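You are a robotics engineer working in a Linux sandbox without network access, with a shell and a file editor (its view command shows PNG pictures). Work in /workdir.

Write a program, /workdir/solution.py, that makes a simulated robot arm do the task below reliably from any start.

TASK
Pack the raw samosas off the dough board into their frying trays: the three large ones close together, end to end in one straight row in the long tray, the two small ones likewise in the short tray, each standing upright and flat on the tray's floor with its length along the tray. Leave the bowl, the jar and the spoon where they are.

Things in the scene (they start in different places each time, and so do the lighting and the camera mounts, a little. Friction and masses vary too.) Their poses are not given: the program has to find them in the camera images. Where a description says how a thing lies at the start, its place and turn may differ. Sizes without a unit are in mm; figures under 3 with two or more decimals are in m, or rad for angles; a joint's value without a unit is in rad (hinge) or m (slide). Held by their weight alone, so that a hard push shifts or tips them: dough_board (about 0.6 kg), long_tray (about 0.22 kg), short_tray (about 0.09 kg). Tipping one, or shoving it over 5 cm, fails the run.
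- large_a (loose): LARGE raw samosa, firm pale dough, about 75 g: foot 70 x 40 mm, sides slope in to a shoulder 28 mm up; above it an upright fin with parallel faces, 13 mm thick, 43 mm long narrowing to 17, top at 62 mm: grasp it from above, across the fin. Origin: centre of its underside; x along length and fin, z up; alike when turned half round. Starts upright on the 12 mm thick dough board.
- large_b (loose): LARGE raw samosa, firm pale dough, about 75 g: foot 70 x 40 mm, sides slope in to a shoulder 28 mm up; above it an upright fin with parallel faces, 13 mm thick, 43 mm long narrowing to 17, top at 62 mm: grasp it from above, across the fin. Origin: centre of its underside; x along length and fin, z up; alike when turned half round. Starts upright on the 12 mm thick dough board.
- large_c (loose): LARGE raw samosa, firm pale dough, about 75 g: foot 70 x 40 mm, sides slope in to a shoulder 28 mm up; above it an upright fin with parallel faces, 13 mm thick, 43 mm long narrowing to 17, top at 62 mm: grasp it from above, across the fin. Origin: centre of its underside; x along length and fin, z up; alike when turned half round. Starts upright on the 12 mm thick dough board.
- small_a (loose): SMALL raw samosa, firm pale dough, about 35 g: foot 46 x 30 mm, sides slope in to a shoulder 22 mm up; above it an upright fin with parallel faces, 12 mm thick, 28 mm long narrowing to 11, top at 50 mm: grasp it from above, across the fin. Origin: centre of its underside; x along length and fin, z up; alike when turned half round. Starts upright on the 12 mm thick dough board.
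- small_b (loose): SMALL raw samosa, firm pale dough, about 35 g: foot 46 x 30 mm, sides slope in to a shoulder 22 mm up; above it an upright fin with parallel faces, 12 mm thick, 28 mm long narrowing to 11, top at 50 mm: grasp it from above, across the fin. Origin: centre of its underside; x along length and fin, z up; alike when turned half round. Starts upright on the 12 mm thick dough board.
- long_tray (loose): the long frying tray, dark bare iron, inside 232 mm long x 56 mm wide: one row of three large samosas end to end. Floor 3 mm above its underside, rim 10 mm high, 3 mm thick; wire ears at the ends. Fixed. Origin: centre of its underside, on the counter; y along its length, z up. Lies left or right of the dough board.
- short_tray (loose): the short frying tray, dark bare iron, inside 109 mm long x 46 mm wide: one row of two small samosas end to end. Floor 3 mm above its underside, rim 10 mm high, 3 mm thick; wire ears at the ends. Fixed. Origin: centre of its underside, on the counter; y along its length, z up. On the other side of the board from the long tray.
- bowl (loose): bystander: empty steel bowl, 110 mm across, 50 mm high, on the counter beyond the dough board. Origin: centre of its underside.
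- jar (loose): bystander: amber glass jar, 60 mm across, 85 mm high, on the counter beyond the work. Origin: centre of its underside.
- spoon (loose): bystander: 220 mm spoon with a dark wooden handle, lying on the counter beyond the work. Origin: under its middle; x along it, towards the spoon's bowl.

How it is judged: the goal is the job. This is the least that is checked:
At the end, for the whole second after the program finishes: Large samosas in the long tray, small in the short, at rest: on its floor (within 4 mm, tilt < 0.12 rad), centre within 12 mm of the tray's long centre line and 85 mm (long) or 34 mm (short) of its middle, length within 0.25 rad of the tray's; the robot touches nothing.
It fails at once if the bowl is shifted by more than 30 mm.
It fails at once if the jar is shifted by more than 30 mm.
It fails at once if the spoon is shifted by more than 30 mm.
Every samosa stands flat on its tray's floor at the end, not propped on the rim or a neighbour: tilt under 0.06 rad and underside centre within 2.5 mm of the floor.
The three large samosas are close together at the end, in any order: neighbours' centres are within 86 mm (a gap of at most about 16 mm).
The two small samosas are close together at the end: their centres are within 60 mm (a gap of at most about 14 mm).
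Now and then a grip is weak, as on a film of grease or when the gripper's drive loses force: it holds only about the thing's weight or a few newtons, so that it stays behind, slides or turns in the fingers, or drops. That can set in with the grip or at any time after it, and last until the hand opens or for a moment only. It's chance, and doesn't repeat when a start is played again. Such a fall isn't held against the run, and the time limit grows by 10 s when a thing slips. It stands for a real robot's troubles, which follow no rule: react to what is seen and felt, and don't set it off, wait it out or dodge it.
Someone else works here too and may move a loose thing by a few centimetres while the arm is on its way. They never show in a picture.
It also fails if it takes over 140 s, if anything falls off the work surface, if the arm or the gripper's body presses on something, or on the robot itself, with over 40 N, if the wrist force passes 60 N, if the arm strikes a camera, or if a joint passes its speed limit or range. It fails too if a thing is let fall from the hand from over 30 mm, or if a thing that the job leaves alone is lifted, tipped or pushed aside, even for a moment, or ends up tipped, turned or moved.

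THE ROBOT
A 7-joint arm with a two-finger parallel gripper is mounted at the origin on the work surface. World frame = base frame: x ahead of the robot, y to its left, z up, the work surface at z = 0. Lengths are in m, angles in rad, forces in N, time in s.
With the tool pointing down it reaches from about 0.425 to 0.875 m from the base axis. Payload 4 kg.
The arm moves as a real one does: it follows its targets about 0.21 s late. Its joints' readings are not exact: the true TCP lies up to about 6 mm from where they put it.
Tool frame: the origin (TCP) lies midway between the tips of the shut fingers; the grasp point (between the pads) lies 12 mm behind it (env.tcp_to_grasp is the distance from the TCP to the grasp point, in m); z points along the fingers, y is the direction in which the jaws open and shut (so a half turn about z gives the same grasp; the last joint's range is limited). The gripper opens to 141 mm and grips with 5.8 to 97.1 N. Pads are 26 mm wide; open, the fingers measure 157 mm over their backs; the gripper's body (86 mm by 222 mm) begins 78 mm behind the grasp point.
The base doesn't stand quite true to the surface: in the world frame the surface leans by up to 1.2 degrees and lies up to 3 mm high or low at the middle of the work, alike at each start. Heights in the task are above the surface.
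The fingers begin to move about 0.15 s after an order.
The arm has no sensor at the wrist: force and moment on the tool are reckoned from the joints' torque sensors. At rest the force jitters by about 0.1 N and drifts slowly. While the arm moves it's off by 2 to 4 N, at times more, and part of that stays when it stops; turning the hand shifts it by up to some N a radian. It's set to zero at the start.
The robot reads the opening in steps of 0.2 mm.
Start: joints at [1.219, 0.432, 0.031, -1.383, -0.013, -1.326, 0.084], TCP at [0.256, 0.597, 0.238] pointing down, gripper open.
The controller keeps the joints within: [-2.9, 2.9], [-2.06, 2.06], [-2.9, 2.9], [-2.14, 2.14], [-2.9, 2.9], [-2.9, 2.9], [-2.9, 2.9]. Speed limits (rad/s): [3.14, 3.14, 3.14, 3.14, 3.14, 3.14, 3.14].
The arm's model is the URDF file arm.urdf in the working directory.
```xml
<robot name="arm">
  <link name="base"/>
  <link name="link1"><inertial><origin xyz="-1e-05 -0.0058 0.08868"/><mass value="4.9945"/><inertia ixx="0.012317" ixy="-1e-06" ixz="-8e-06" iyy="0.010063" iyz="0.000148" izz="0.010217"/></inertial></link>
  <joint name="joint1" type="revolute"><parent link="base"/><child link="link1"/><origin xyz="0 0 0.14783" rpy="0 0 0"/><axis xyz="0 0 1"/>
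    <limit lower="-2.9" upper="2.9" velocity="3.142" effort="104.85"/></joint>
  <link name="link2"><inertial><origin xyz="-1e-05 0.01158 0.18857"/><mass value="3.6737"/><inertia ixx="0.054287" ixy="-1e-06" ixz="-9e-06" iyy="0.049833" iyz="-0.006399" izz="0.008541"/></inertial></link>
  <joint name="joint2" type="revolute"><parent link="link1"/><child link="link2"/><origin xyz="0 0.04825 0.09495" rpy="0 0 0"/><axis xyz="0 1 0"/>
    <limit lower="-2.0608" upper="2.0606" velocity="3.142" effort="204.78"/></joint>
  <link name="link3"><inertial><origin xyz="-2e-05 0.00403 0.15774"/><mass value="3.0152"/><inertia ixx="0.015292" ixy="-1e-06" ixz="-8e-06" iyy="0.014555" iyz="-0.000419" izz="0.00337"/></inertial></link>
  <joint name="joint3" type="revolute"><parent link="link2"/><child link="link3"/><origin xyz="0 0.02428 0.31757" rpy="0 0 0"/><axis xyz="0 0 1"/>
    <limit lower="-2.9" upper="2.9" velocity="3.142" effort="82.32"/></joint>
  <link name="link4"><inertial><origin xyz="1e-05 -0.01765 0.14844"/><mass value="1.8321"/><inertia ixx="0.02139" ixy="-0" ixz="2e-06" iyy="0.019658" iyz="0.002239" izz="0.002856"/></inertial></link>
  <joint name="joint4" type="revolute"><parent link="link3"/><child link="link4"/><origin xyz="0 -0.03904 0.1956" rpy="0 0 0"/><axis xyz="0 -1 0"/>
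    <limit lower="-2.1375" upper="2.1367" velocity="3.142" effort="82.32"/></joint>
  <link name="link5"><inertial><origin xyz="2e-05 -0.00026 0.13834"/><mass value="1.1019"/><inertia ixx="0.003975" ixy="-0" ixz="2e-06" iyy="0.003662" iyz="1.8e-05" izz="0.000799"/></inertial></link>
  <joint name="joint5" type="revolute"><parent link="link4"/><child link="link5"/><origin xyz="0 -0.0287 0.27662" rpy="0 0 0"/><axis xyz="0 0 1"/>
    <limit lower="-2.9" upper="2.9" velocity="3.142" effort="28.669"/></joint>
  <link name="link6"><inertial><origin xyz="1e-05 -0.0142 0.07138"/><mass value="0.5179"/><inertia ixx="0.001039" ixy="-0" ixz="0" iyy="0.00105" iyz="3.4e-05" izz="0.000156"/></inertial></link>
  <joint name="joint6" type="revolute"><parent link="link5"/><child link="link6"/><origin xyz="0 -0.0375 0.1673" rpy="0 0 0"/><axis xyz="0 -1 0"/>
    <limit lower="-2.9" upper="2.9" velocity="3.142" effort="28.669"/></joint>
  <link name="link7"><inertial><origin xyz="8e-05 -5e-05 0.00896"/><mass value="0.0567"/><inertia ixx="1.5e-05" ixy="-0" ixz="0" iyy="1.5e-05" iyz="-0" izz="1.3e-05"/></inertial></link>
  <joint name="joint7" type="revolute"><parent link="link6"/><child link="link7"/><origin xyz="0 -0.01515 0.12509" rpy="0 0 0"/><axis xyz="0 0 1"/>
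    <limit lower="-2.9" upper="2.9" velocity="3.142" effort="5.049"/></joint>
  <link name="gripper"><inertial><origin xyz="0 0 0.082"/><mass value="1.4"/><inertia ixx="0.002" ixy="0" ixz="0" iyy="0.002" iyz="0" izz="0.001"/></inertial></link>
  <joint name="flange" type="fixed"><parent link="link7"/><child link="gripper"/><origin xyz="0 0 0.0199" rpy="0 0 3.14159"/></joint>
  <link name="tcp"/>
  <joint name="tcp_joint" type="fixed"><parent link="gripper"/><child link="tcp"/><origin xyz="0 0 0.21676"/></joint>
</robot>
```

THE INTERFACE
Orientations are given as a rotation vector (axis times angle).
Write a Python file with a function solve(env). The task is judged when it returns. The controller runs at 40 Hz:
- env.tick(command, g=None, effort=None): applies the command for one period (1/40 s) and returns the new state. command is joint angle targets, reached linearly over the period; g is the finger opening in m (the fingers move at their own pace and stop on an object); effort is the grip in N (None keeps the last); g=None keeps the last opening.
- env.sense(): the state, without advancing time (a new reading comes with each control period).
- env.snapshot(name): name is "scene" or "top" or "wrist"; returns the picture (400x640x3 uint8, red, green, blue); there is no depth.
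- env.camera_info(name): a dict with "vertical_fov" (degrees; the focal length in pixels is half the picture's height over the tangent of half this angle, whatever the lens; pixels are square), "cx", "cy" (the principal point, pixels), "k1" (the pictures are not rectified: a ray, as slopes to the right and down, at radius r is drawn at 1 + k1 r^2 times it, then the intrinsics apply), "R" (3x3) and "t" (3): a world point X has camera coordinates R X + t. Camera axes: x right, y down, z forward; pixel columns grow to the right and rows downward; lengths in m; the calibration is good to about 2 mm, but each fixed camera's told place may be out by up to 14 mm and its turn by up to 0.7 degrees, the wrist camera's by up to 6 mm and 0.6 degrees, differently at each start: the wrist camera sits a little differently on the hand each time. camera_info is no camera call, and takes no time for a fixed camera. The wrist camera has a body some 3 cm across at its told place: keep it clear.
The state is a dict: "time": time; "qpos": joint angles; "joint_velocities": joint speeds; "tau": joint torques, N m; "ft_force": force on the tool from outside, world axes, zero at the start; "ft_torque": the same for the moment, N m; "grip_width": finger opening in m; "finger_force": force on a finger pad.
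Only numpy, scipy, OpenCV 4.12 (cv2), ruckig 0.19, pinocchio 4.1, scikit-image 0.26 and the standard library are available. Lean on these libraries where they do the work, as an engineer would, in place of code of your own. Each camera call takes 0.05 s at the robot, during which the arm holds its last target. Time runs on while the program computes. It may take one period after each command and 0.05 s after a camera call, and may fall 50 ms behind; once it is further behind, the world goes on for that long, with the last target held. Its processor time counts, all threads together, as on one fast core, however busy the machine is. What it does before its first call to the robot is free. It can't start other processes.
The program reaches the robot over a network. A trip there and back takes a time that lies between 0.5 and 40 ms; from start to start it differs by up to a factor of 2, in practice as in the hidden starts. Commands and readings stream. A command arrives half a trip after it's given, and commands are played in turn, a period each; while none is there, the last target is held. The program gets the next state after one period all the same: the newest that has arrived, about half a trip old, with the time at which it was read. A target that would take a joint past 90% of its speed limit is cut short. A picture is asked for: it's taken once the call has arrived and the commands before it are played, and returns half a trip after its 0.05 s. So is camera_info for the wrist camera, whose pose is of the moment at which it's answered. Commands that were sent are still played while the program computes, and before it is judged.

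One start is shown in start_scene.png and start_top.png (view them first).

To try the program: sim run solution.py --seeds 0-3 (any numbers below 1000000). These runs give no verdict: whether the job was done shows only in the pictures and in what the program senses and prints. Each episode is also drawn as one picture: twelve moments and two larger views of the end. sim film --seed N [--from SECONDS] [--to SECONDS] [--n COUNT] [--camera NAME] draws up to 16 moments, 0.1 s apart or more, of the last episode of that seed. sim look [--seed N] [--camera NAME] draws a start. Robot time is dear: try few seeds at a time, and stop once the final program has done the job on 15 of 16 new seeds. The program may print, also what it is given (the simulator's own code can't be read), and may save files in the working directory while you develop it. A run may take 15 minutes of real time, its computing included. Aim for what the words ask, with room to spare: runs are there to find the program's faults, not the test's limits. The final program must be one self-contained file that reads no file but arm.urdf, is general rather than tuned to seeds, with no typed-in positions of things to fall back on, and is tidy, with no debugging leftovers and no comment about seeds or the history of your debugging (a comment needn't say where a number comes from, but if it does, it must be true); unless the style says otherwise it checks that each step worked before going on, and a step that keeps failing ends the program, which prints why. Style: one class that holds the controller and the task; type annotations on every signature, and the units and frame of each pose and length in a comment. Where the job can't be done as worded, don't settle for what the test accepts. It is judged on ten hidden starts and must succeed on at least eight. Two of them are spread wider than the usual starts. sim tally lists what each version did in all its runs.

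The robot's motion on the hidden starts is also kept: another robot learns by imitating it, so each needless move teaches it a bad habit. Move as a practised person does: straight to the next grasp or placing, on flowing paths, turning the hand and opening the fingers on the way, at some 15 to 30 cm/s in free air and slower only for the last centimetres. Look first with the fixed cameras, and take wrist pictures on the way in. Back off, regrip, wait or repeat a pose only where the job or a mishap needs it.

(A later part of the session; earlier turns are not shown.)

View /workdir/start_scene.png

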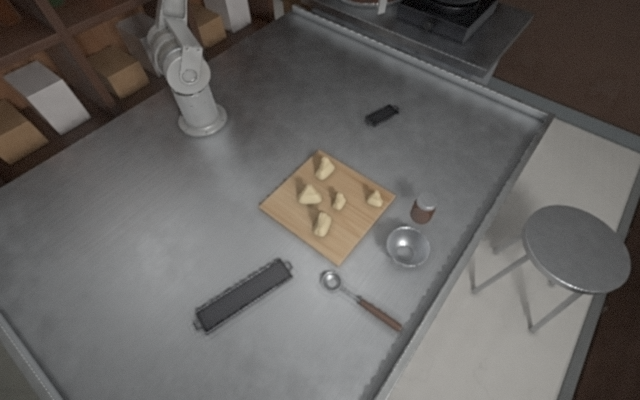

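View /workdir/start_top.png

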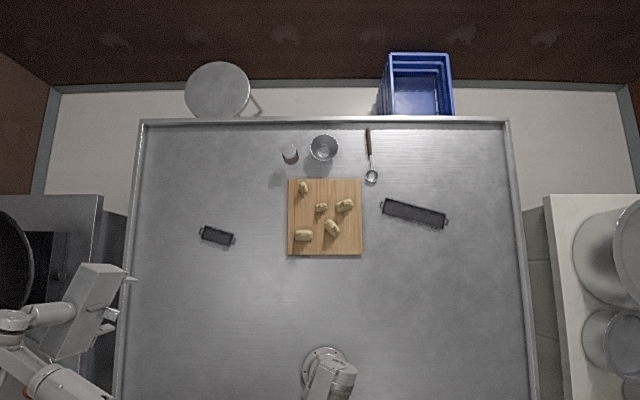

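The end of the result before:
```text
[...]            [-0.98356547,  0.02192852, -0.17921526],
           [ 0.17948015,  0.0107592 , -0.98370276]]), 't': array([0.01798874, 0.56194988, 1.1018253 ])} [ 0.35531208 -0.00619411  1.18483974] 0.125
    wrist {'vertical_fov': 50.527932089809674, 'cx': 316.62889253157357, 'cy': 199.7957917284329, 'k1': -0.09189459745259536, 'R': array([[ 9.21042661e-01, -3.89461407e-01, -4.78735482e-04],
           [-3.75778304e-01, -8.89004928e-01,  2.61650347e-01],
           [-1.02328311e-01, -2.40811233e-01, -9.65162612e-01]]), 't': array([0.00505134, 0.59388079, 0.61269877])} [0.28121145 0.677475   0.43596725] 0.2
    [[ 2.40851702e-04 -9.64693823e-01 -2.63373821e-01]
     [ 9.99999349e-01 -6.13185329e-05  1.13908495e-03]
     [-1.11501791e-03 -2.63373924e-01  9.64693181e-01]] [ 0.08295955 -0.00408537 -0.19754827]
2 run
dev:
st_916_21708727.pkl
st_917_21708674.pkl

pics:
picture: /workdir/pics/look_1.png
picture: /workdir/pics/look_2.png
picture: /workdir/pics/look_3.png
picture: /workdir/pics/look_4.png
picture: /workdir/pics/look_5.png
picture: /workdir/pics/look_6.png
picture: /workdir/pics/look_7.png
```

```bash
cd /workdir; python3 -c "
import cv2,numpy as np
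ims=[cv2.imread(f'pics/look_{i}.png') for i in range(1,7)]
print(ims[0].shape)
cv2.imwrite('dev/m.png',np.vstack([np.hstack(ims[i:i+2]) for i in (0,2,4)]))"
```

View /workdir/dev/m.png

View /workdir/pics/look_7.png

```text
(400, 640, 3)
```

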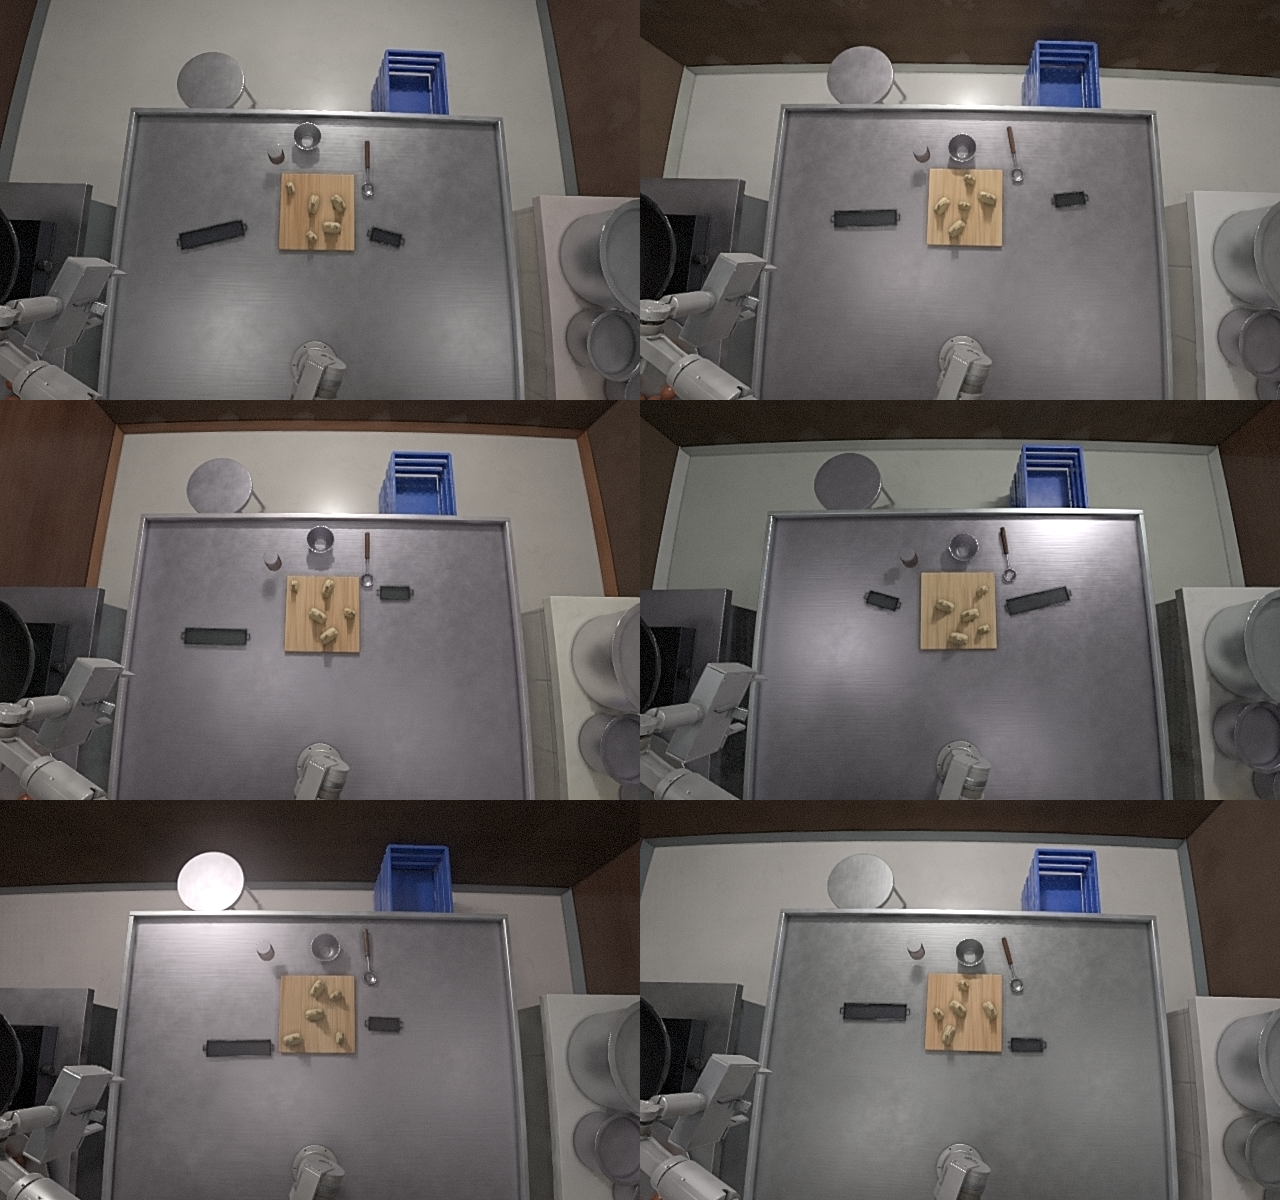

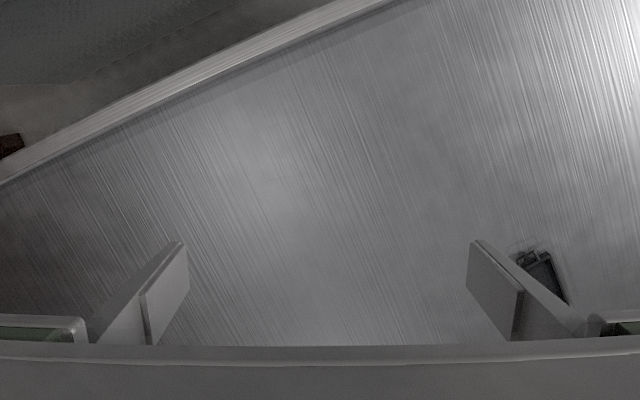

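```bash
cd /workdir; cat > dev/base.py <<'E'
import numpy as np, cv2, pickle, time, os
import pinocchio as pin
from scipy.spatial.transform import Rotation as Rot
class Rig:
    def __init__(s,env):
        s.env=env; s.m=pin.buildModelFromUrdf('arm.urdf'); s.d=s.m.createData(); s.f=s.m.getFrameId('tcp')
        s.s=env.sense(); s.q=np.array(s.s['qpos']); s.q0=s.q.copy(); s.log=[]; s.pics=[]
        T=s.fk(s.q); s.p=np.r_[T[:3,3],np.arctan2(T[1,0],T[0,0])]
    def fk(s,q):
        pin.framesForwardKinematics(s.m,s.d,q); return s.d.oMf[s.f].homogeneous.copy()
    def ik(s,p):
        c,n=np.cos(p[3]),np.sin(p[3]); R=np.array([[c,n,0],[n,-c,0],[0,0,-1]]); q=s.q.copy()
        for _ in range(4):
            T=s.fk(q); e=np.r_[p[:3]-T[:3,3],pin.log3(R@T[:3,:3].T),0.0*(0-q[2])]
            J=np.vstack([pin.computeFrameJacobian(s.m,s.d,q,s.f,pin.LOCAL_WORLD_ALIGNED),np.eye(7)[2]])
            q=q+np.linalg.solve(J,e)
        return q
    def tick(s,p,g=None,e=None):
        s.p=np.array(p); s.q=s.ik(s.p); s.s=s.env.tick(s.q,g,e); s.log.append((s.p.copy(),s.q.copy(),s.s))
    def go(s,p,T=None,g=None,e=None,wait=0.6):
        a=s.p.copy(); p=np.array(p,float)
        T=T or max(0.6,np.linalg.norm(p[:3]-a[:3])/0.16,abs(p[3]-a[3])/0.8); n=int(T*40)
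        for i in range(1,n+1):
            u=i/n; s.tick(a+(p-a)*(10*u**3-15*u**4+6*u**5),g,e)
        for i in range(int(wait*40)): s.tick(p,g,e)
    def snap(s,n='wrist',tag=''):
        t0=s.env.sense()['time']; im=s.env.snapshot(n); s1=s.env.sense(); i=s.env.camera_info(n); s2=s.env.sense()
        s.pics.append(dict(n=n,tag=tag,im=im,info=i,s=s1,t0=t0,t2=s2['time'],T=s.fk(np.array(s1['qpos'])),k=len(s.log)))
E
cat > dev/px.py <<'E'
import pickle,glob,numpy as np,cv2
for f in glob.glob('dev/st_*'):
    o=pickle.load(open(f,'rb')); i,im=o['top']; print(f,-i['R'].T@i['t'])
    cv2.imwrite(f[:-4]+'.png',cv2.resize(im[120:300,160:480,::-1],None,fx=4,fy=4,interpolation=cv2.INTER_CUBIC))
    if abs((-i['R'].T@i['t'])[0]-.3826)<.001:
      for u,v,z in [(304,235,.04),(332,228,.04),(344,205,.04),(321,207,.035),(304,188,.035),(217,236,.005),(414,214,.005)]:
        fl=200/np.tan(np.radians(i['vertical_fov']/2)); r=np.array([(u-i['cx'])/fl,(v-i['cy'])/fl]); r/=1+i['k1']*r@r
        d=i['R'].T@np.r_[r,1]; c=-i['R'].T@i['t']; print(u,v,c+d*(z-c[2])/d[2])
E
python3 dev/px.py
```

```text
dev/st_917_21708674.pkl [ 0.35531208 -0.00619411  1.18483974]
dev/st_916_21708727.pkl [ 0.38261811 -0.01971421  1.1698924 ]
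304 235 [0.4676489 0.045468  0.04     ]
332 228 [ 0.49128823 -0.05456599  0.04      ]
344 205 [ 0.57393625 -0.09945247  0.04      ]
321 207 [ 0.56856833 -0.01627123  0.035     ]
304 188 [0.63994603 0.04511227 0.035     ]
217 236 [0.4701962  0.36899314 0.005     ]
414 214 [ 0.54234916 -0.36171838  0.005     ]
```

```bash
cd /workdir; cat > probe1.py <<'E'
exec(open('dev/base.py').read())
def solve(env):
    r=Rig(env); H=np.pi/2
    r.snap('top'); r.snap('scene'); r.snap()
    r.go([.47,.37,.12,H],g=.04); r.snap()
    r.go([.47,.37,.045,H]); r.snap()
    r.go([.53,0.0,.22,H]); r.snap(); r.snap('top'); r.snap('scene')
    r.go([.4676,.045,.13,H]); r.snap()
    r.go([.4676,.045,.085,H]); r.snap()
    r.go([.4676,.045,.052,H]); r.snap()
    r.go(r.p,T=.6,g=0.0,e=15); r.snap(); print(r.s['grip_width'],r.s['finger_force'])
    r.go([.4676,.045,.13,H]); r.snap()
    r.go([.542,-.36,.13,H]); r.snap();r.snap('top'); r.snap('scene')
    r.go([.542,-.36,.07,H]); r.snap()
    f0=r.s['ft_force'].copy(); p=r.p.copy()
    for i in range(160):
        p[2]-=.015/40; r.tick(p)
        if r.s['ft_force'][2]-f0[2]>8: break
    print('contact',p,r.fk(r.s['qpos'])[:3,3]); r.go(p,T=.3); r.snap()
    r.go(p,T=.3,g=.04); r.snap()
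    r.go([.542,-.36,.15,H]); r.snap()
    r.go(r.p,T=.5,g=0.0); r.snap()
    pickle.dump((r.log,r.pics),open('dev/p1.pkl','wb'))
E
sim run probe1.py --seeds 0; cat > dev/show.py <<'E'
import pickle,sys,cv2,numpy as np
log,pics=pickle.load(open(sys.argv[1],'rb'))
w=[p for p in pics if p['n']=='wrist']
ims=[p['im'][:,:,::-1] for p in w]
while len(ims)%3: ims.append(ims[0]*0)
cv2.imwrite('dev/m.png',np.vstack([np.hstack(ims[i:i+3]) for i in range(0,len(ims),3)]))
E
python3 dev/show.py dev/p1.pkl
```

View /workdir/dev/m.png

```text
seed 0: ran (28.85 s)
  peaks (forces smoothed over 0.04 s; joint_speed as a share of its limit): {'wrist_N': 2.46, 'joint_speed': 0.26}
  printed:
    0.000552 0.0
    contact [ 0.542      -0.36        0.01        1.57079633] [ 0.54190658 -0.36013967  0.01325305]
seed 0 drawn, picture: /workdir/pics/film_3_0.png
1 run
```

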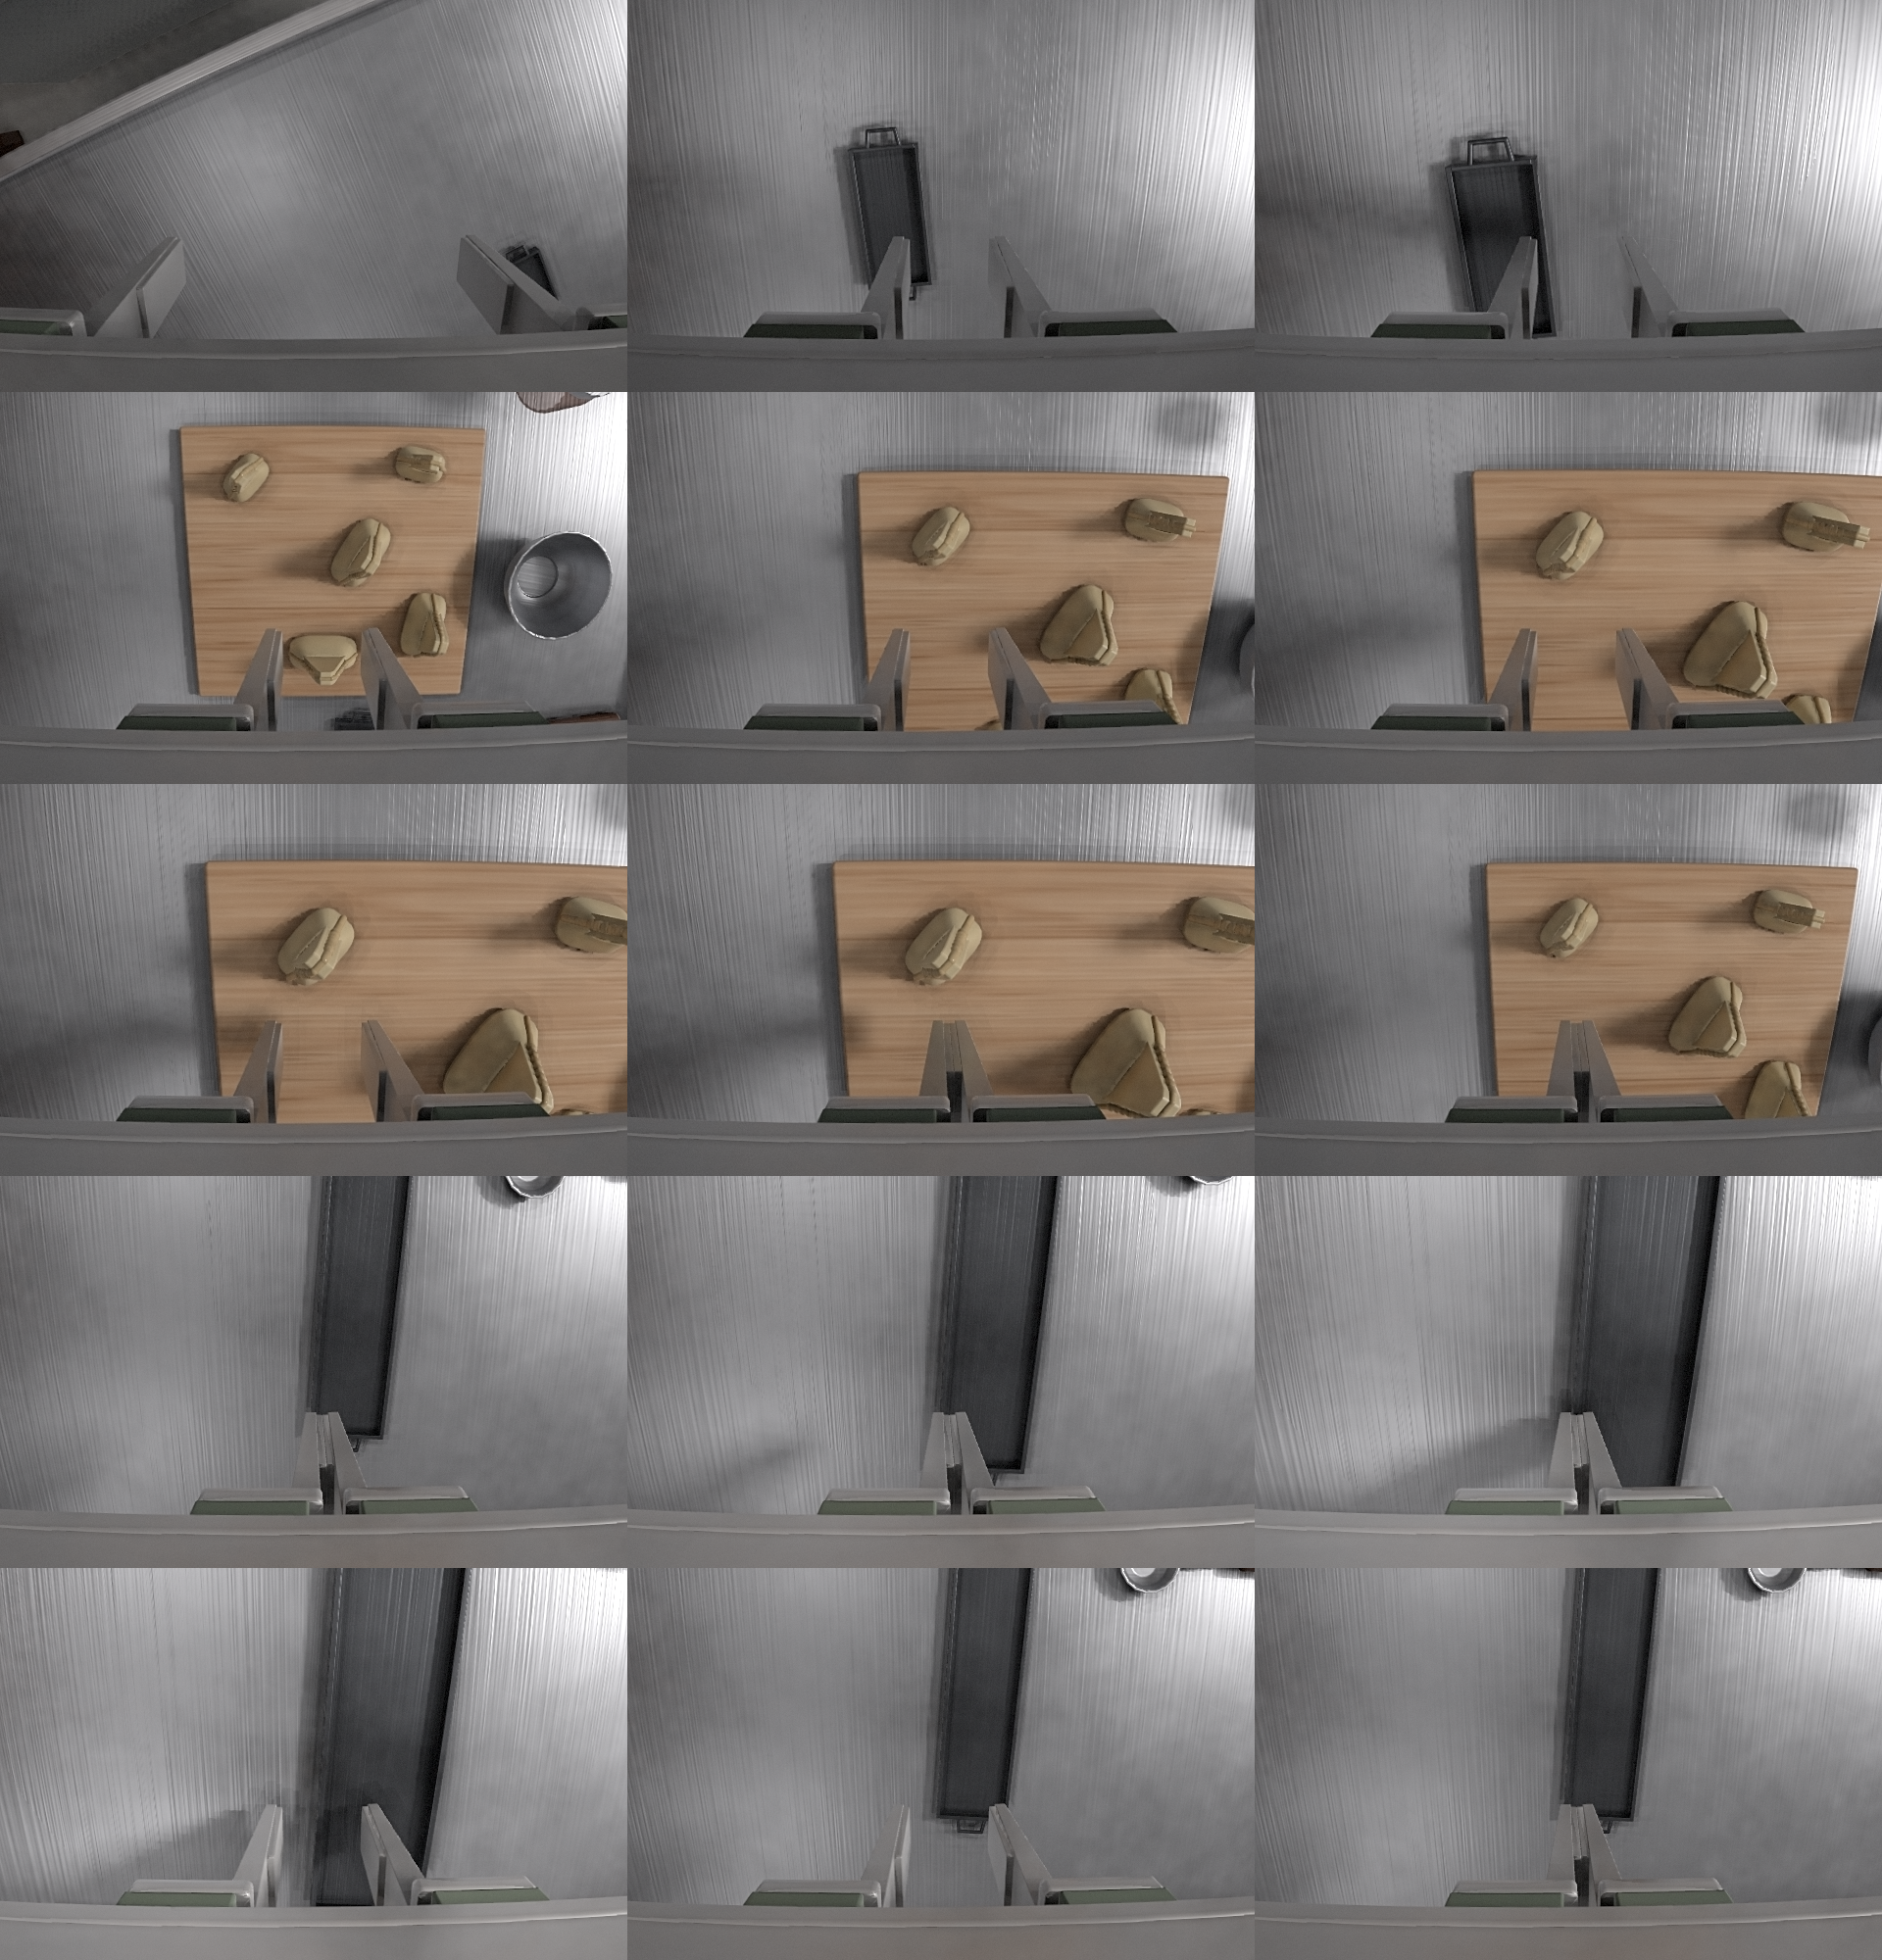

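```bash
cd /workdir; cat > dev/z.py <<'E'
import pickle,sys,cv2,numpy as np
log,pics=pickle.load(open('dev/p1.pkl','rb'))
w=[p['im'][:,:,::-1] for p in pics if p['n']=='wrist']
def c(im,x,y,W,Hh,k): return cv2.resize(im[y:y+Hh,x:x+W],None,fx=k,fy=k,interpolation=cv2.INTER_CUBIC)
top=[p['im'][:,:,::-1] for p in pics if p['n']=='top']; sc=[p['im'][:,:,::-1] for p in pics if p['n']=='scene']
a=np.hstack([c(w[6],260,100,120,120,5),c(w[5],420,200,120,120,5),c(w[3],270,210,120,120,5)])
b=np.hstack([c(w[0],110,230,120,120,5),c(w[6],265,230,120,120,5),c(w[7],265,230,120,120,5)])
d=np.hstack([c(top[0],260,150,120,120,5),c(sc[0],260,140,150,150,4),c(w[2],170,130,120,120,5)])
cv2.imwrite('dev/m.png',np.vstack([a,b,d]))
for p in pics: print(p['n'],round(p['t0'],4),round(p['s']['time'],4),round(p['t2'],4), np.round(p['T'][:3,3],4))
import pinocchio as pin
m=pin.buildModelFromUrdf('arm.urdf'); d=m.createData(); f=m.getFrameId('tcp')
for p in pics:
  if p['n']=='wrist':
    T=p['T'];R=p['info']['R'];t=p['info']['t']; print(np.round(T[:3,:3].T@(-R.T@t-T[:3,3])*1e3,2), np.round(pin.log3(T[:3,:3].T@R.T),4))
for i in range(0,200,3):
    P,q,s=log[i]; pin.framesForwardKinematics(m,d,s['qpos']); print(round(s['time'],3),np.round(P[:3]*1e3,1),np.round(d.oMf[f].translation*1e3,1),np.round(s['ft_force'],1),s['grip_width'])
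E
python3 dev/z.py
```

View /workdir/dev/m.png

View /workdir/pics/film_3_0.png

```text
top 0.0 0.0583 0.0583 [0.2524 0.6    0.2383]
scene 0.0583 0.125 0.125 [0.2527 0.5999 0.2383]
wrist 0.125 0.1917 0.2083 [0.2526 0.5999 0.2383]
wrist 2.9083 2.9667 2.9833 [0.4689 0.3715 0.1201]
wrist 4.1833 4.25 4.2667 [0.4701 0.37   0.0452]
wrist 7.4417 7.5083 7.525 [0.5299 0.0027 0.22  ]
top 7.525 7.5917 7.5917 [0.5299 0.0022 0.22  ]
scene 7.5917 7.6583 7.6583 [0.5299 0.0014 0.22  ]
wrist 8.9833 9.05 9.0667 [0.4678 0.0454 0.1302]
wrist 10.2667 10.3333 10.35 [0.4677 0.0451 0.0851]
wrist 11.55 11.6167 11.6333 [0.4676 0.0449 0.0521]
wrist 12.8333 12.9 12.9167 [0.4676 0.0449 0.052 ]
wrist 14.1167 14.1833 14.2 [0.4674 0.0449 0.1297]
wrist 17.35 17.4167 17.425 [ 0.5417 -0.3597  0.13  ]
top 17.425 17.4917 17.4917 [ 0.5416 -0.3597  0.13  ]
scene 17.4917 17.5583 17.5583 [ 0.5417 -0.3598  0.13  ]
wrist 18.7583 18.825 18.8417 [ 0.5421 -0.36    0.0702]
wrist 23.7417 23.8083 23.825 [ 0.542 -0.36   0.01 ]
wrist 24.725 24.7917 24.8083 [ 0.542 -0.36   0.01 ]
wrist 26.2833 26.35 26.3583 [ 0.5418 -0.36    0.1497]
wrist 27.4583 27.525 27.5417 [ 0.5419 -0.3601  0.15  ]
[  82.95   -4.43 -197.49] [-0.2102 -0.2083  1.5601]
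[  82.81   -4.2  -197.47] [-0.2102 -0.2084  1.5605]
[  82.94   -4.34 -197.47] [-0.2102 -0.2084  1.5602]
[  83.14   -4.36 -197.49] [-0.2101 -0.2082  1.5599]
[  82.95   -4.36 -197.47] [-0.2102 -0.2084  1.5602]
[  82.95   -4.34 -197.47] [-0.2102 -0.2084  1.5602]
[  82.95   -4.34 -197.48] [-0.2102 -0.2084  1.5602]
[  82.95   -4.34 -197.48] [-0.2102 -0.2083  1.5602]
[  82.94   -4.33 -197.51] [-0.2102 -0.2083  1.5602]
[  82.94   -4.34 -197.48] [-0.2102 -0.2083  1.5602]
[  82.94   -4.34 -197.47] [-0.2102 -0.2083  1.5602]
[  82.94   -4.34 -197.48] [-0.2102 -0.2084  1.5602]
[  82.95   -4.34 -197.48] [-0.2102 -0.2083  1.5602]
[  82.94   -4.34 -197.5 ] [-0.2102 -0.2083  1.5602]
[  82.95   -4.34 -197.49] [-0.2102 -0.2083  1.5602]
0.233 [252.5 599.9 238.3] [252.4 600.  238.3] [-0.7 -0.1 -0.1] 0.140576
0.308 [252.7 599.7 238.1] [252.6 599.9 238.3] [-0.2 -0.6 -0.2] 0.140576
0.383 [253.6 598.8 237.7] [252.6 600.2 238.6] [-0.2 -0.5  0.1] 0.140392
0.458 [255.5 596.7 236.6] [252.4 600.4 238.7] [-0.7 -0.6 -0.1] 0.133768
0.533 [258.8 593.3 234.8] [252.8 600.2 238.7] [-0.4 -0.4 -0. ] 0.124016
0.608 [263.6 588.2 232.3] [254.  599.8 238.7] [-0.3  0.4 -0.1] 0.113528
0.683 [269.9 581.5 228.8] [256.5 597.3 237.5] [-0.9  0.3  0.1] 0.102856
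0.758 [277.8 573.1 224.5] [260.3 592.9 235. ] [-0.9  0.4 -0.4] 0.092184
0.833 [287.3 563.2 219.4] [265.6 587.  231.8] [-1.1  1.   0.6] 0.081696
0.908 [298.1 551.7 213.4] [272.5 579.8 228. ] [-0.9  0.6 -0.1] 0.071024
0.983 [310.2 538.9 206.9] [280.7 571.2 223.6] [-0.6  0.8 -0.2] 0.060352
1.058 [323.3 525.  199.7] [290.5 561.2 218.5] [-0.9  1.1 -0. ] 0.04968
1.133 [337.2 510.4 192.2] [301.5 549.8 212.7] [-1.1  1.1 -0.7] 0.042136
1.208 [351.6 495.2 184.4] [313.7 537.2 206.2] [-0.8  1.2 -0.3] 0.04048
1.283 [366.1 479.8 176.5] [326.7 523.6 199.2] [-1.8  0.4  0.7] 0.040112
1.358 [380.5 464.6 168.6] [340.5 509.3 191.8] [-2.2  0.8  0.1] 0.039928
1.433 [394.6 449.7 161. ] [354.7 494.4 184.1] [-2.   1.1 -0.5] 0.039928
1.508 [408.  435.5 153.7] [368.9 479.4 176.4] [-1.7  1.  -0.7] 0.039928
1.583 [420.4 422.4 146.9] [383.  464.5 169.3] [-2.4  0.8 -0.4] 0.039928
1.658 [431.7 410.4 140.8] [396.7 450.1 163.3] [-1.6  1.2 -1.4] 0.039928
1.733 [441.7 399.9 135.4] [409.8 436.2 157.5] [-2.2  0.8 -0.9] 0.039928
1.808 [450.1 391.  130.8] [422.1 422.8 151.3] [-2.3  0.3 -1. ] 0.039928
1.883 [457.  383.7 127.1] [433.6 410.2 145.4] [-2.5  0.6 -1.3] 0.039928
1.958 [462.3 378.2 124.2] [444.6 398.2 140.2] [-2.   0.7 -1.2] 0.039928
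2.033 [466.  374.2 122.2] [453.  388.2 135.9] [-2.   0.6 -1.3] 0.039928
2.108 [468.4 371.7 120.9] [458.3 381.8 132.1] [-3.   0.7 -2. ] 0.039928
2.183 [469.6 370.4 120.2] [463.4 376.5 129.3] [-3.4  1.  -1.5] 0.039928
2.258 [470. 370. 120.] [467.2 372.6 126.5] [-3.5  0.1 -1.3] 0.039928
2.333 [470. 370. 120.] [468.9 370.9 124.2] [-4.   1.1 -1.4] 0.039928
2.408 [470. 370. 120.] [469.7 370.  122.6] [-4.1  0.8 -1.7] 0.039928
2.483 [470. 370. 120.] [470.  369.9 121.6] [-4.2  0.8 -1.6] 0.039928
2.558 [470. 370. 120.] [469.9 370.  120.9] [-4.   0.7 -1.4] 0.039928
2.633 [470. 370. 120.] [469.6 370.4 120.5] [-3.8  0.7 -1.4] 0.039928
2.708 [470. 370. 120.] [469.1 371.1 120.3] [-3.8  0.6 -1.6] 0.039928
2.783 [470. 370. 120.] [468.3 372.1 120.2] [-3.7  0.5 -1.7] 0.039928
2.858 [470. 370. 120.] [467.7 373.  120.1] [-4.6  1.2 -1.4] 0.039928
3.008 [470.  370.  119.9] [469.1 371.2 120. ] [-3.6  0.6 -1.3] 0.039928
3.083 [470.  370.  117.3] [469.4 370.9 120. ] [-3.2  0.7 -1.4] 0.039928
3.158 [470.  370.  108.6] [469.7 370.6 119.8] [-3.3  0.4 -1.1] 0.039928
3.233 [470. 370.  94.] [470.1 370.5 117.8] [-3.2  0.4 -0.1] 0.039928
3.308 [470.  370.   76.7] [470.3 370.6 112. ] [-3.4  0.3  0.2] 0.039928
3.383 [470.  370.   60.7] [470.3 370.6 101.7] [-3.6  0.2  0.4] 0.039928
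3.458 [470.  370.   49.8] [470.  370.6  88.2] [-4.4  0.8  0.3] 0.039928
3.533 [470.  370.   45.4] [469.6 370.4  73.9] [-4.5  1.4 -1. ] 0.039928
3.608 [470. 370.  45.] [469.2 370.1  61.7] [-4.4  0.6 -2.3] 0.039928
3.683 [470. 370.  45.] [469.2 369.8  53.6] [-4.2  0.4 -1.9] 0.039928
3.758 [470. 370.  45.] [469.5 369.8  49.3] [-4.1  0.5 -1.7] 0.039928
3.833 [470. 370.  45.] [469.8 370.   47.2] [-4.   0.2 -1.1] 0.039928
3.908 [470. 370.  45.] [470.1 370.1  46.3] [-4.   0.2 -1. ] 0.039928
3.983 [470. 370.  45.] [470.2 370.1  45.8] [-4.2  0.3 -0.8] 0.039928
4.058 [470. 370.  45.] [470.2 370.1  45.5] [-4.2  0.4 -0.8] 0.039928
4.133 [470. 370.  45.] [470.2 370.1  45.4] [-4.2  0.3 -0.7] 0.039928
4.292 [470. 370.  45.] [470.1 370.   45.2] [-4.1  0.5 -0.8] 0.039928
4.367 [470.  369.8  45.1] [470.1 370.   45.1] [-4.1  0.4 -0.9] 0.039928
4.442 [470.2 369.   45.5] [470.1 369.9  45.1] [-4.1  0.4 -0.9] 0.039928
4.517 [470.5 367.1  46.4] [470.  369.9  45. ] [-4.1  0.4 -0.8] 0.039928
4.592 [471.  363.9  47.9] [469.8 369.5  44.8] [-4.2  0.7 -0.8] 0.039928
4.667 [471.8 359.2  50.1] [469.9 368.2  44.4] [-4.5  0.7 -1. ] 0.039928
4.742 [472.8 352.7  53.2] [470.3 365.9  44.3] [-4.4  0.8 -1.5] 0.039928
4.817 [474.1 344.5  57.1] [471.4 362.5  46.2] [-4.4  0.8 -1.4] 0.039928
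4.892 [475.8 334.5  61.8] [473.  357.8  49.4] [-4.1  1.3 -1.1] 0.039928
4.967 [477.7 322.7  67.4] [474.  350.5  53.2] [-4.5  1.  -1.5] 0.039928
5.042 [479.9 309.2  73.8] [475.4 341.7  57.8] [-4.1  0.8 -1. ] 0.039928
5.117 [482.3 294.1  80.9] [477.1 331.3  63.1] [-4.5  0.6 -1. ] 0.039928
5.192 [485.  277.6  88.7] [479.  319.2  69. ] [-4.9 -0.3 -0.1] 0.039928
5.267 [487.9 259.9  97.1] [481.3 305.6  75.6] [-4.   0.  -0.2] 0.039928
5.342 [490.9 241.2 105.9] [483.9 290.5  82.9] [-4.1  1.2 -1.2] 0.039928
```

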